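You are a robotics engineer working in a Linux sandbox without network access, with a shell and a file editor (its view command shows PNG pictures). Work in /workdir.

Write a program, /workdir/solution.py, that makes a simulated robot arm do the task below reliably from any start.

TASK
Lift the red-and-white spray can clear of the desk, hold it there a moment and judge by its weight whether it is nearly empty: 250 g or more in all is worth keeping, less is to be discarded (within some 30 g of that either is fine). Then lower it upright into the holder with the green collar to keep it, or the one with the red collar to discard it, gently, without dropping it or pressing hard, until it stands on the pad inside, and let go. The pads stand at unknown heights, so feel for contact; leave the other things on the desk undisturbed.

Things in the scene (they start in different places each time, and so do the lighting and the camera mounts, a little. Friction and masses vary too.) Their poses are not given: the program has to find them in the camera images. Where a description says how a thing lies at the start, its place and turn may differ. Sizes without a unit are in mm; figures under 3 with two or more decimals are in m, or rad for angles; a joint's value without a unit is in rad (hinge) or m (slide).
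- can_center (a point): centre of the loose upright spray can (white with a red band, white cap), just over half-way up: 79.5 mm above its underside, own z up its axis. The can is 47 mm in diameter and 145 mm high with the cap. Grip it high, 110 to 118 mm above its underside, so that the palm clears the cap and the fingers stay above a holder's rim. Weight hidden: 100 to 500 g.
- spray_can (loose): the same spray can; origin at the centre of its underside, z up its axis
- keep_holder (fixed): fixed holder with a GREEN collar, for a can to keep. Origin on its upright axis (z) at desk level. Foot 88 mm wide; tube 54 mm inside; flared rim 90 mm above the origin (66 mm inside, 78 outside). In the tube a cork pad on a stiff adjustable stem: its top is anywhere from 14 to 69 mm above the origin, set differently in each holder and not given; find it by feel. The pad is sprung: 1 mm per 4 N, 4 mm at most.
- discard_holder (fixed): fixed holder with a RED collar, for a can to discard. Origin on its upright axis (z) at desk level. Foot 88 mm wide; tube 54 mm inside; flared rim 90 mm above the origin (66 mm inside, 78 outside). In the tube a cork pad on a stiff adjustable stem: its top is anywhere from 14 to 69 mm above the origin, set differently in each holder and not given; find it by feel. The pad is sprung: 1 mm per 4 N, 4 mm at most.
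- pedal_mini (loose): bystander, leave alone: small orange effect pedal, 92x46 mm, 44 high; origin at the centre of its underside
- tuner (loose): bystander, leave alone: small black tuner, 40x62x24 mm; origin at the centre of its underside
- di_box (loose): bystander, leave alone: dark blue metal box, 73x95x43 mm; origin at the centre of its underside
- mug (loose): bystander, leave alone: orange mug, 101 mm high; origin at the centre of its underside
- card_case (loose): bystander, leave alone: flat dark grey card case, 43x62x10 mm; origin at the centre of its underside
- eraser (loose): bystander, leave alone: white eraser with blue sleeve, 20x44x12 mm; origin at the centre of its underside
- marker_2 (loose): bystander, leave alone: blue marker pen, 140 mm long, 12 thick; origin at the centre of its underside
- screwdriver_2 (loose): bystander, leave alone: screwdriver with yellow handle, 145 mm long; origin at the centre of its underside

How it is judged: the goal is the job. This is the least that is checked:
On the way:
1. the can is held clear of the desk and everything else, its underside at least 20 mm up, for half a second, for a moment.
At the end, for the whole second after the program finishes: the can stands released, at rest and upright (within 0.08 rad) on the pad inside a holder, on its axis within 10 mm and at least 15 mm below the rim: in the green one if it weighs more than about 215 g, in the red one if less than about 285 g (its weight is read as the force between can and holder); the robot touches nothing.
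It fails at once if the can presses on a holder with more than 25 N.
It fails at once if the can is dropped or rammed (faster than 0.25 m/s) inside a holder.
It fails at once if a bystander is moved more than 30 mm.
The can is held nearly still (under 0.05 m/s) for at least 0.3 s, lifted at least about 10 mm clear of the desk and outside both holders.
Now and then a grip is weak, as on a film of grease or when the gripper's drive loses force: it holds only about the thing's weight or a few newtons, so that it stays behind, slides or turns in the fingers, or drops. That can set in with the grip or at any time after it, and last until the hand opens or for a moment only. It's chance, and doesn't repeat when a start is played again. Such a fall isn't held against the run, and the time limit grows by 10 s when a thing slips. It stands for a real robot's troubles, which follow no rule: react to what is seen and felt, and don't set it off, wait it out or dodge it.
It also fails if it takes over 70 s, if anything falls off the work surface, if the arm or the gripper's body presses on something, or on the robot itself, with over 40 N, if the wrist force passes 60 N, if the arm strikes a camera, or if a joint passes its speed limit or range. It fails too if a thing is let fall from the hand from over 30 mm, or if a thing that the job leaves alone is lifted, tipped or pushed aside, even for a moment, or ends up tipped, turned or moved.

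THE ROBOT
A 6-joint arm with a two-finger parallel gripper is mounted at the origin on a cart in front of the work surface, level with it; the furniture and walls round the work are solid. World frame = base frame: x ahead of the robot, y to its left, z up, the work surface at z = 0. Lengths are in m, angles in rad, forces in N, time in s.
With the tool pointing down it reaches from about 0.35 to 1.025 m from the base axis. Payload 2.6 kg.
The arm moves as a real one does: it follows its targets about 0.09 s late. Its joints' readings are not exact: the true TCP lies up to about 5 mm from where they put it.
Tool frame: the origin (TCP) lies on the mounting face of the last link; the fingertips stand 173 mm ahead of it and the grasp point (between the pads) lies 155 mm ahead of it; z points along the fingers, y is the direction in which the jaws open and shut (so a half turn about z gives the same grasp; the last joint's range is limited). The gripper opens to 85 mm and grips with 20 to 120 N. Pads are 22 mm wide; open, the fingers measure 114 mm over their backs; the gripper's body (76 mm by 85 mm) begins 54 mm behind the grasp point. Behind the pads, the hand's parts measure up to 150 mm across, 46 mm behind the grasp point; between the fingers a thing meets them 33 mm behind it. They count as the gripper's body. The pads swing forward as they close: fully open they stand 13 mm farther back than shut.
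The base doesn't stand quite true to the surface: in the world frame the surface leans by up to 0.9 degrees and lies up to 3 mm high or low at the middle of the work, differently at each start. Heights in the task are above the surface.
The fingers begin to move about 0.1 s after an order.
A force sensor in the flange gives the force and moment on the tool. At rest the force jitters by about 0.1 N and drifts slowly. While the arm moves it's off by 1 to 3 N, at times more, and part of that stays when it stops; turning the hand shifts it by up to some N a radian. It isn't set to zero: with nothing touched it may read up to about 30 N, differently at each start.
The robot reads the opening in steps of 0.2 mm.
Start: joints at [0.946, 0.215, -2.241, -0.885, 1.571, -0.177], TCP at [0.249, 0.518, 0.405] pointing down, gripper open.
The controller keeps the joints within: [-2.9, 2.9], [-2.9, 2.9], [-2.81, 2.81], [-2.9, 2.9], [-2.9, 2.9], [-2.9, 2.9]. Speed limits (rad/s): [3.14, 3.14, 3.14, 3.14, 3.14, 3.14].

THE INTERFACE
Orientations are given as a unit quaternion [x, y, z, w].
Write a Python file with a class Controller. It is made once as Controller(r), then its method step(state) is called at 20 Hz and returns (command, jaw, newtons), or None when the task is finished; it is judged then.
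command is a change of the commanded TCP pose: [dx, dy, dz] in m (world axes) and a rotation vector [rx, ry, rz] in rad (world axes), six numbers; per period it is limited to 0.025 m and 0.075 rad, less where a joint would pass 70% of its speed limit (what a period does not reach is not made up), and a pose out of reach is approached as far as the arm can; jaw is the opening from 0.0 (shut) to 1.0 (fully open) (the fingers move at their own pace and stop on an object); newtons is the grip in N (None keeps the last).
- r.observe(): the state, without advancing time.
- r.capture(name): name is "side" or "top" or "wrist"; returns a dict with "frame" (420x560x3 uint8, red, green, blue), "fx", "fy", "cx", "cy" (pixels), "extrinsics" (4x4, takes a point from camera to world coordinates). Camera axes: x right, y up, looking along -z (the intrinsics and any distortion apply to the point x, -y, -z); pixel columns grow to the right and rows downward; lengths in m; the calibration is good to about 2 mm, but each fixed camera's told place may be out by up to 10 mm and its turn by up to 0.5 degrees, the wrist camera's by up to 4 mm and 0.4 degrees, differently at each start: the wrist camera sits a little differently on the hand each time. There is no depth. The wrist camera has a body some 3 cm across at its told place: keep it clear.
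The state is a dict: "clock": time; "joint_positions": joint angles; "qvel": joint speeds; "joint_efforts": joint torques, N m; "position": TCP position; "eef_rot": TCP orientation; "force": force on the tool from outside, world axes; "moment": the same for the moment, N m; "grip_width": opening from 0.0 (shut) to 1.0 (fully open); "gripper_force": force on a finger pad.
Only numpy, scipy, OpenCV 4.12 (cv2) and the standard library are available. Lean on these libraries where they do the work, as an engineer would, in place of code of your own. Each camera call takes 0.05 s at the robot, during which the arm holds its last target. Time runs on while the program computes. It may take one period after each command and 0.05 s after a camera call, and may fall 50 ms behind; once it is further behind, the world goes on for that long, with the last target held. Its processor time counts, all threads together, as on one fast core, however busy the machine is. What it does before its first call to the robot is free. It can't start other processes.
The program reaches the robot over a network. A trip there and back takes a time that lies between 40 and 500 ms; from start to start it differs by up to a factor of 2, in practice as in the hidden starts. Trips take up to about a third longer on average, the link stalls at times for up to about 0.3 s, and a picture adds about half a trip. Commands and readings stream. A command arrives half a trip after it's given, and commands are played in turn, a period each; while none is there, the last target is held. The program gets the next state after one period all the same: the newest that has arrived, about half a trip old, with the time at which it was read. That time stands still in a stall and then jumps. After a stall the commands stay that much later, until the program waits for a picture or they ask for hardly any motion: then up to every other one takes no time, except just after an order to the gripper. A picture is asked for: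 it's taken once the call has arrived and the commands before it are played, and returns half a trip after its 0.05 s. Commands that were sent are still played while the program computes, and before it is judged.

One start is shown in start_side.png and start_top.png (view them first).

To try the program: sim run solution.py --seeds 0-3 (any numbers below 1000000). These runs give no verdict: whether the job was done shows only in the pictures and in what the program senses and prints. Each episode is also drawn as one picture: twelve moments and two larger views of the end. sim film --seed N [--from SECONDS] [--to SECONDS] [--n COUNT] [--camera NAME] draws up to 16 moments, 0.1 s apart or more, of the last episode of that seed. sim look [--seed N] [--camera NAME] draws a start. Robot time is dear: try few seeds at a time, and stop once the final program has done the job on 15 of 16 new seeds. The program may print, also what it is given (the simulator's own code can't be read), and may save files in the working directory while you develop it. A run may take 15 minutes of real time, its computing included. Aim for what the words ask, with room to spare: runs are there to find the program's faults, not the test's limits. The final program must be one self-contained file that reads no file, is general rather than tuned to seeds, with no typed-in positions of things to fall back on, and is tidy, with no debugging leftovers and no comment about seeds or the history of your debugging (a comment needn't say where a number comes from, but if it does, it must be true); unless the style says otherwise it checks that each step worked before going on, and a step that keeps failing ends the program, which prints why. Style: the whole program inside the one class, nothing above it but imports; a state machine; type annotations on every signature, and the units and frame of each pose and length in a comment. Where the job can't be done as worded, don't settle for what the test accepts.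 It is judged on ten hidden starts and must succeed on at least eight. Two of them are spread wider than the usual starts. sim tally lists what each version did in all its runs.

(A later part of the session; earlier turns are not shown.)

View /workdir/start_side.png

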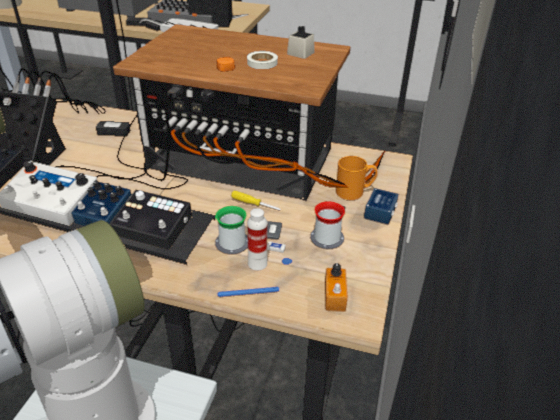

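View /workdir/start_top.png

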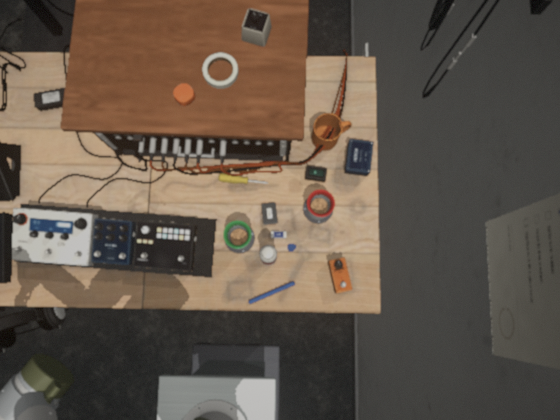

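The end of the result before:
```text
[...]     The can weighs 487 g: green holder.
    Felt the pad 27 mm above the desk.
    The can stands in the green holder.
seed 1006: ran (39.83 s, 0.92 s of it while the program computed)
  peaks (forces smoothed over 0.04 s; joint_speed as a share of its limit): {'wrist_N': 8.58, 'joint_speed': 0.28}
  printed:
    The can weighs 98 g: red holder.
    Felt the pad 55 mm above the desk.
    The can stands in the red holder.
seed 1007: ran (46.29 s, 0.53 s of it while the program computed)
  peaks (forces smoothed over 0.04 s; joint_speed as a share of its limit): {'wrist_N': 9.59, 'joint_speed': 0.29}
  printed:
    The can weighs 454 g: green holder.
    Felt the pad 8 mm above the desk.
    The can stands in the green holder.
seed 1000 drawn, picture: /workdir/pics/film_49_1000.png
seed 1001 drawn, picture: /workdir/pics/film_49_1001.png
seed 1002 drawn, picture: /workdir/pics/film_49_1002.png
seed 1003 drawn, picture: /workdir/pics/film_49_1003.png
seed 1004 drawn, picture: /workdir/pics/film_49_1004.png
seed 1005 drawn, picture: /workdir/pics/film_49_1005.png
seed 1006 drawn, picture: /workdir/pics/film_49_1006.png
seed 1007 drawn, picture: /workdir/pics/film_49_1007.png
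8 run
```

```bash
cd /workdir; sim run solution.py --seeds 1008-1015; python3 - <<'E'
import cv2,glob,numpy as np
for n,r in(('m1',range(1000,1008)),('m2',range(1008,1016))):
    T=[]
    for s in r:
        im=cv2.imread(glob.glob(f'pics/film_*_{s}.png')[0])
        a=cv2.resize(im[75:185,95:225],(425,360),interpolation=cv2.INTER_CUBIC);b=cv2.resize(im[525:635,995:1125],(425,360),interpolation=cv2.INTER_CUBIC)
        T.append(cv2.putText(np.clip(np.hstack([a,b])*1.3,0,255).astype(np.uint8),str(s),(5,25),0,.8,(0,255,255),2))
    cv2.imwrite(n+'.png',np.vstack([np.hstack(T[i:i+2]) for i in range(0,8,2)]))
E
```

View /workdir/m1.png

View /workdir/m2.png

```text
seed 1008: ran (44.12 s, 0.68 s of it while the program computed)
  peaks (forces smoothed over 0.04 s; joint_speed as a share of its limit): {'wrist_N': 9.49, 'joint_speed': 0.27}
  printed:
    The can weighs 540 g: green holder.
    Felt the pad 31 mm above the desk.
    The can stands in the green holder.
seed 1009: ran (44.86 s, 0.58 s of it while the program computed)
  peaks (forces smoothed over 0.04 s; joint_speed as a share of its limit): {'wrist_N': 9.29, 'joint_speed': 0.29}
  printed:
    The can weighs 360 g: green holder.
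    Felt the pad 16 mm above the desk.
    The can stands in the green holder.
seed 1010: ran (40.84 s, 0.59 s of it while the program computed)
  peaks (forces smoothed over 0.04 s; joint_speed as a share of its limit): {'wrist_N': 9.34, 'joint_speed': 0.28}
  printed:
    The can weighs 411 g: green holder.
    Felt the pad 46 mm above the desk.
    The can stands in the green holder.
seed 1011: ran (42.23 s, 0.53 s of it while the program computed)
  peaks (forces smoothed over 0.04 s; joint_speed as a share of its limit): {'wrist_N': 10.51, 'joint_speed': 0.28}
  printed:
    The can weighs 449 g: green holder.
    Felt the pad 44 mm above the desk.
    The can stands in the green holder.
seed 1012: ran (42.17 s, 0.88 s of it while the program computed)
  peaks (forces smoothed over 0.04 s; joint_speed as a share of its limit): {'wrist_N': 9.97, 'joint_speed': 0.3}
  printed:
    The can weighs 303 g: green holder.
    Felt the pad 49 mm above the desk.
    The can stands in the green holder.
seed 1013: ran (42.61 s, 0.5 s of it while the program computed)
  peaks (forces smoothed over 0.04 s; joint_speed as a share of its limit): {'wrist_N': 11.39, 'joint_speed': 0.31}
  printed:
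    The can weighs 453 g: green holder.
    Felt the pad 43 mm above the desk.
    The can stands in the green holder.
seed 1014: ran (40.67 s, 1.01 s of it while the program computed)
  peaks (forces smoothed over 0.04 s; joint_speed as a share of its limit): {'wrist_N': 9.23, 'joint_speed': 0.27}
  printed:
    The can weighs 192 g: red holder.
    Felt the pad 55 mm above the desk.
    The can stands in the red holder.
seed 1015: ran (44.29 s, 0.98 s of it while the program computed)
  peaks (forces smoothed over 0.04 s; joint_speed as a share of its limit): {'wrist_N': 12.12, 'joint_speed': 0.3}
  printed:
    The can weighs 359 g: green holder.
    Felt the pad 32 mm above the desk.
    The can stands in the green holder.
seed 1008 drawn, picture: /workdir/pics/film_57_1008.png
seed 1009 drawn, picture: /workdir/pics/film_57_1009.png
seed 1010 drawn, picture: /workdir/pics/film_57_1010.png
seed 1011 drawn, picture: /workdir/pics/film_57_1011.png
seed 1012 drawn, picture: /workdir/pics/film_57_1012.png
seed 1013 drawn, picture: /workdir/pics/film_57_1013.png
seed 1014 drawn, picture: /workdir/pics/film_57_1014.png
seed 1015 drawn, picture: /workdir/pics/film_57_1015.png
8 run
```

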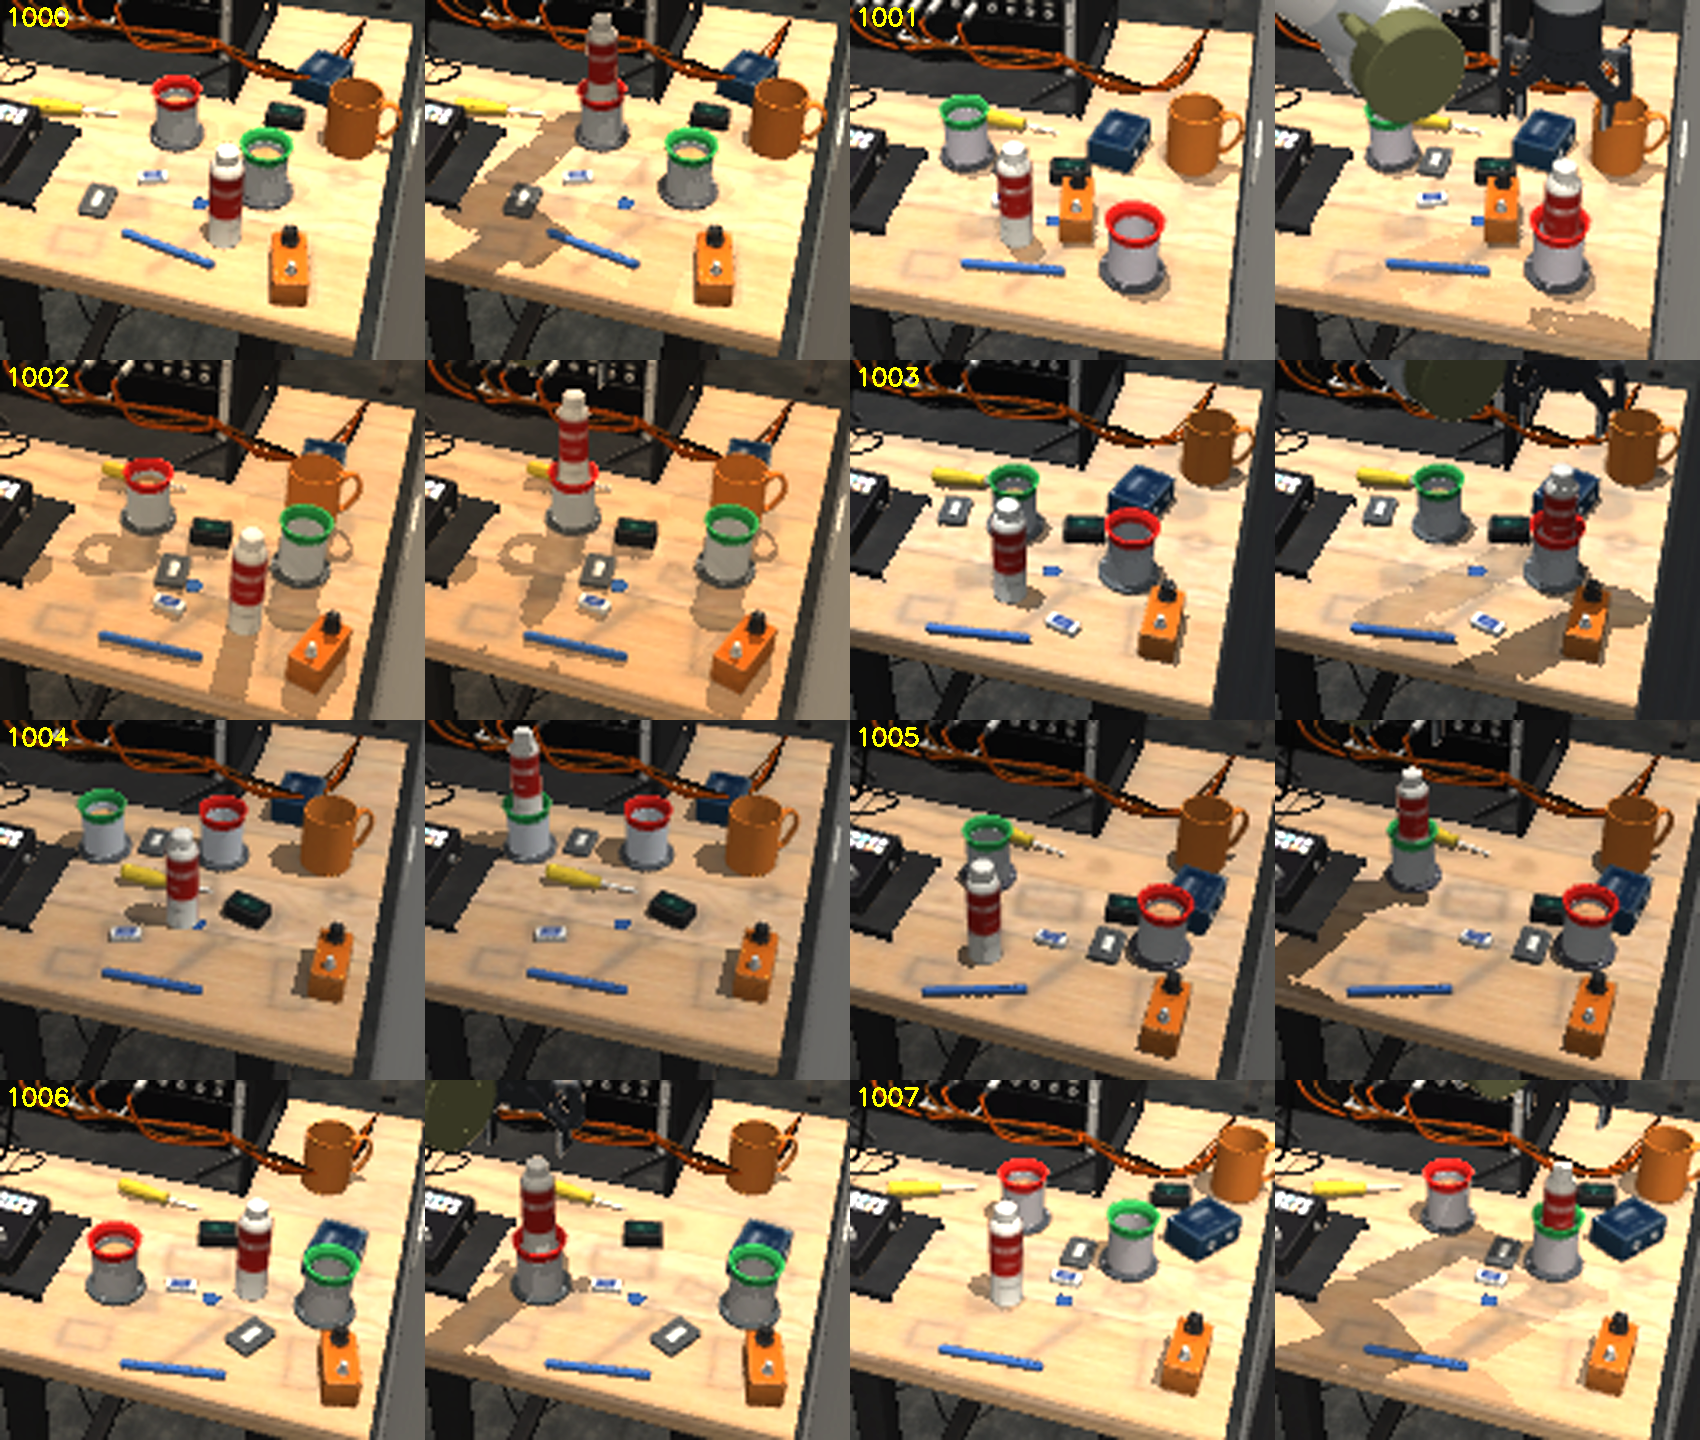

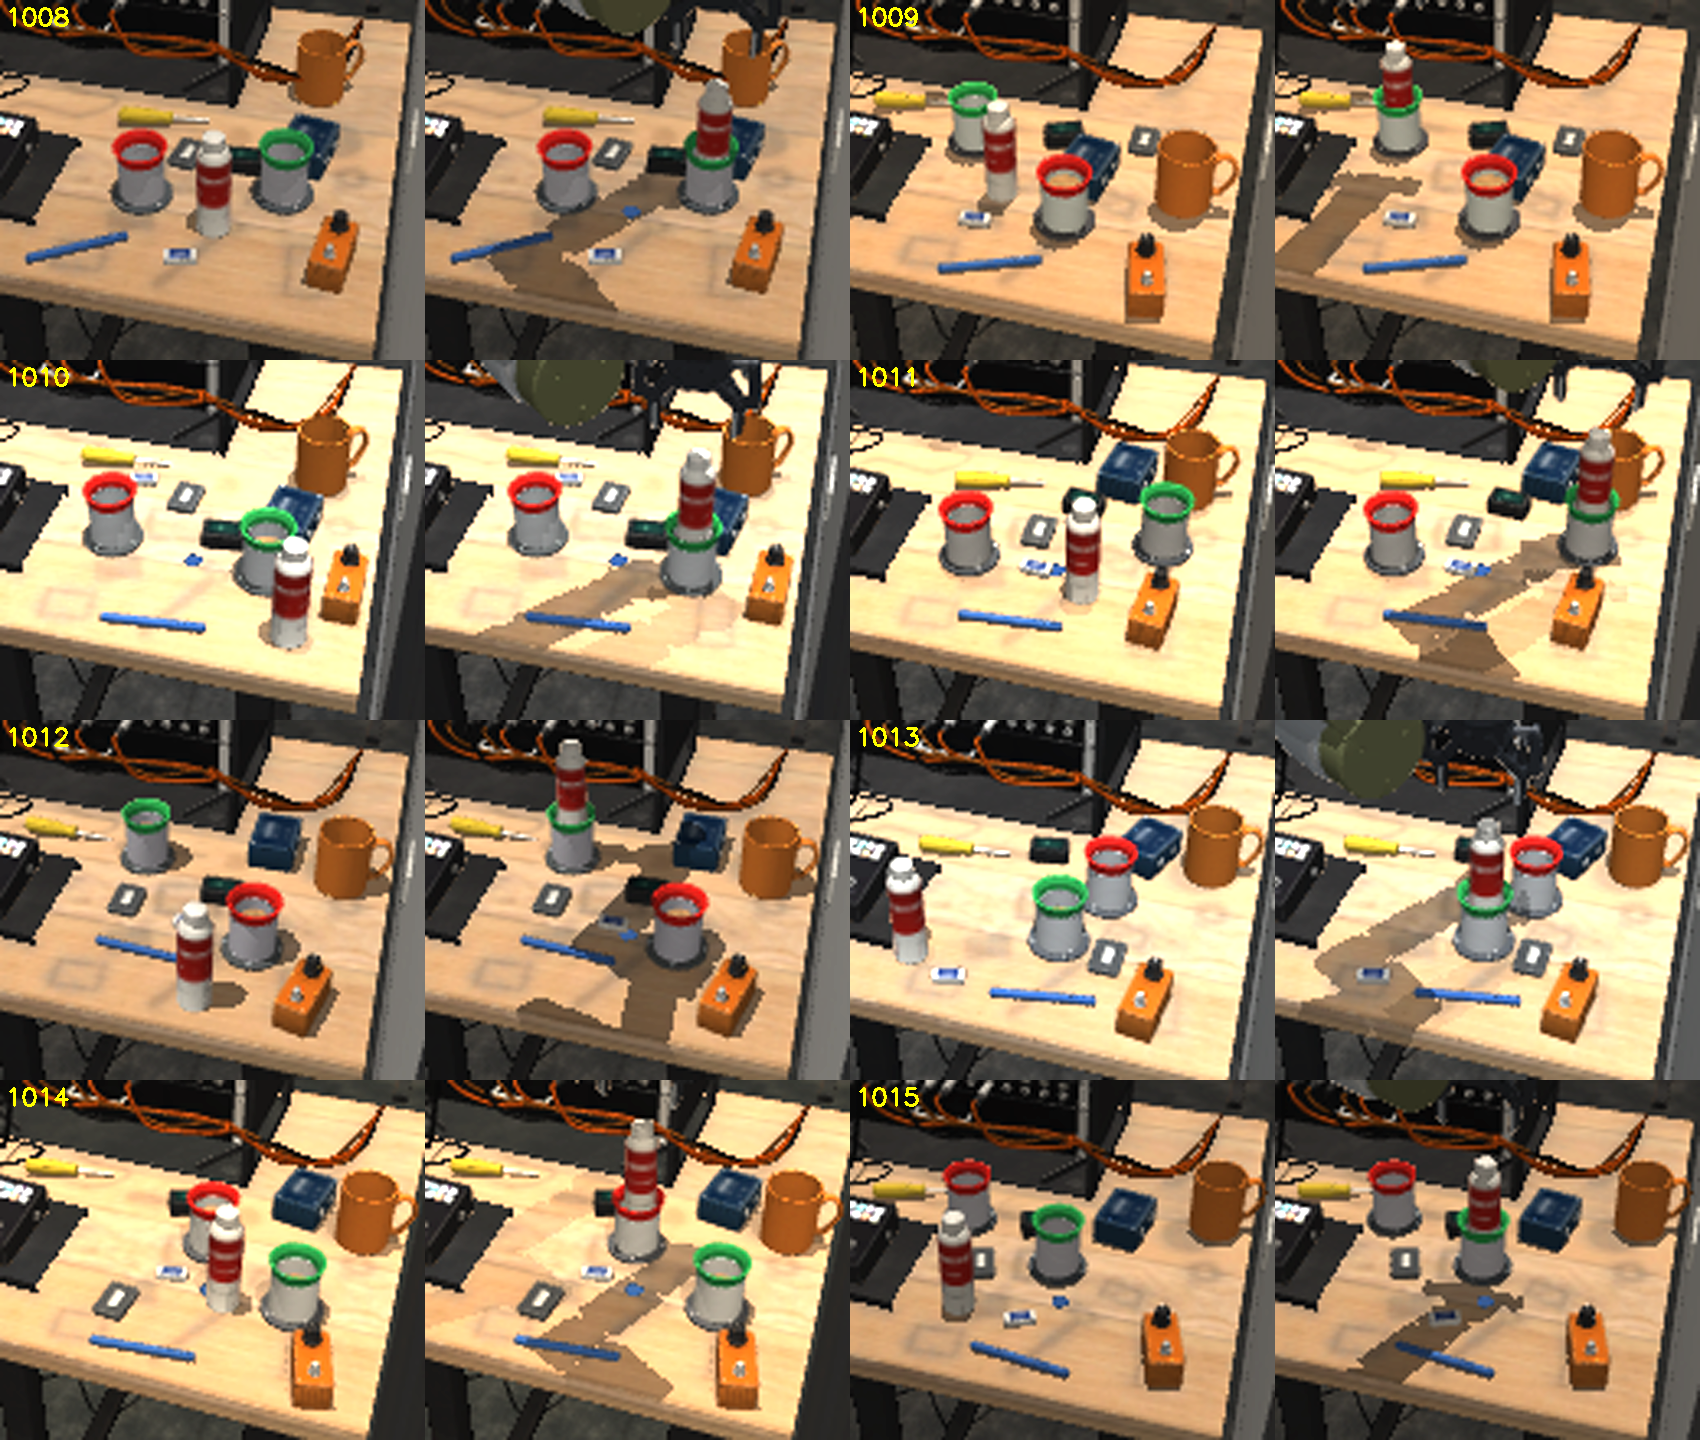

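```bash
cd /workdir; sim tally; rm -rf data __pycache__ a.py b.py c.py d.py e.py dev.py fA.py fB.py hz.py m1.png m2.png mkdev.sh nz.py nz2.py o.txt off.py off2.py pl.py pr4.py probe.py probe2.py probe3.py pw.py pw2.py tr.py; ls
```

```text
version 1, probe.py: 2 runs, on seeds 0-1; peak wrist force 0 N, highest fall 0 mm, largest shift of a thing to be left alone 0 mm
version 2, probe2.py: 1 runs, on seeds 0; peak wrist force 3 N, highest fall 0 mm, largest shift of a thing to be left alone 0 mm
version 3, probe3.py: 1 runs, on seeds 0; peak wrist force 6 N, highest fall 0 mm, largest shift of a thing to be left alone 0 mm
version 4, dev.py: 4 runs, on seeds 0-3; peak wrist force 37 N, highest fall 0 mm, largest shift of a thing to be left alone 0 mm
version 5, dev.py: 6 runs, on seeds 1,3-7; peak wrist force 19 N, highest fall 1 mm, largest shift of a thing to be left alone 0 mm
version 6, dev.py: 8 runs, on seeds 8-15; peak wrist force 8 N, highest fall 0 mm, largest shift of a thing to be left alone 0 mm
version 7, pr4.py: 3 runs, on seeds 7,9,11; peak wrist force 17 N, highest fall 0 mm, largest shift of a thing to be left alone 0 mm
version 8, dev.py: 6 runs, on seeds 9,11,13,16-18; peak wrist force 12 N, highest fall 0 mm, largest shift of a thing to be left alone 0 mm
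version 9, dev.py: 8 runs, on seeds 8,13,19-24; peak wrist force 12 N, highest fall 0 mm, largest shift of a thing to be left alone 0 mm
version 10, fA.py: 1 runs, on seeds 21; peak wrist force 11 N, highest fall 0 mm, largest shift of a thing to be left alone 0 mm
version 11, fB.py: 1 runs, on seeds 24; peak wrist force 10 N, highest fall 10 mm, largest shift of a thing to be left alone 0 mm
version 12, solution.py as it stands: 16 runs, on seeds 1000-1015; peak wrist force 12 N, highest fall 0 mm, largest shift of a thing to be left alone 0 mm
pics
solution.py
start_side.png
start_top.png
```

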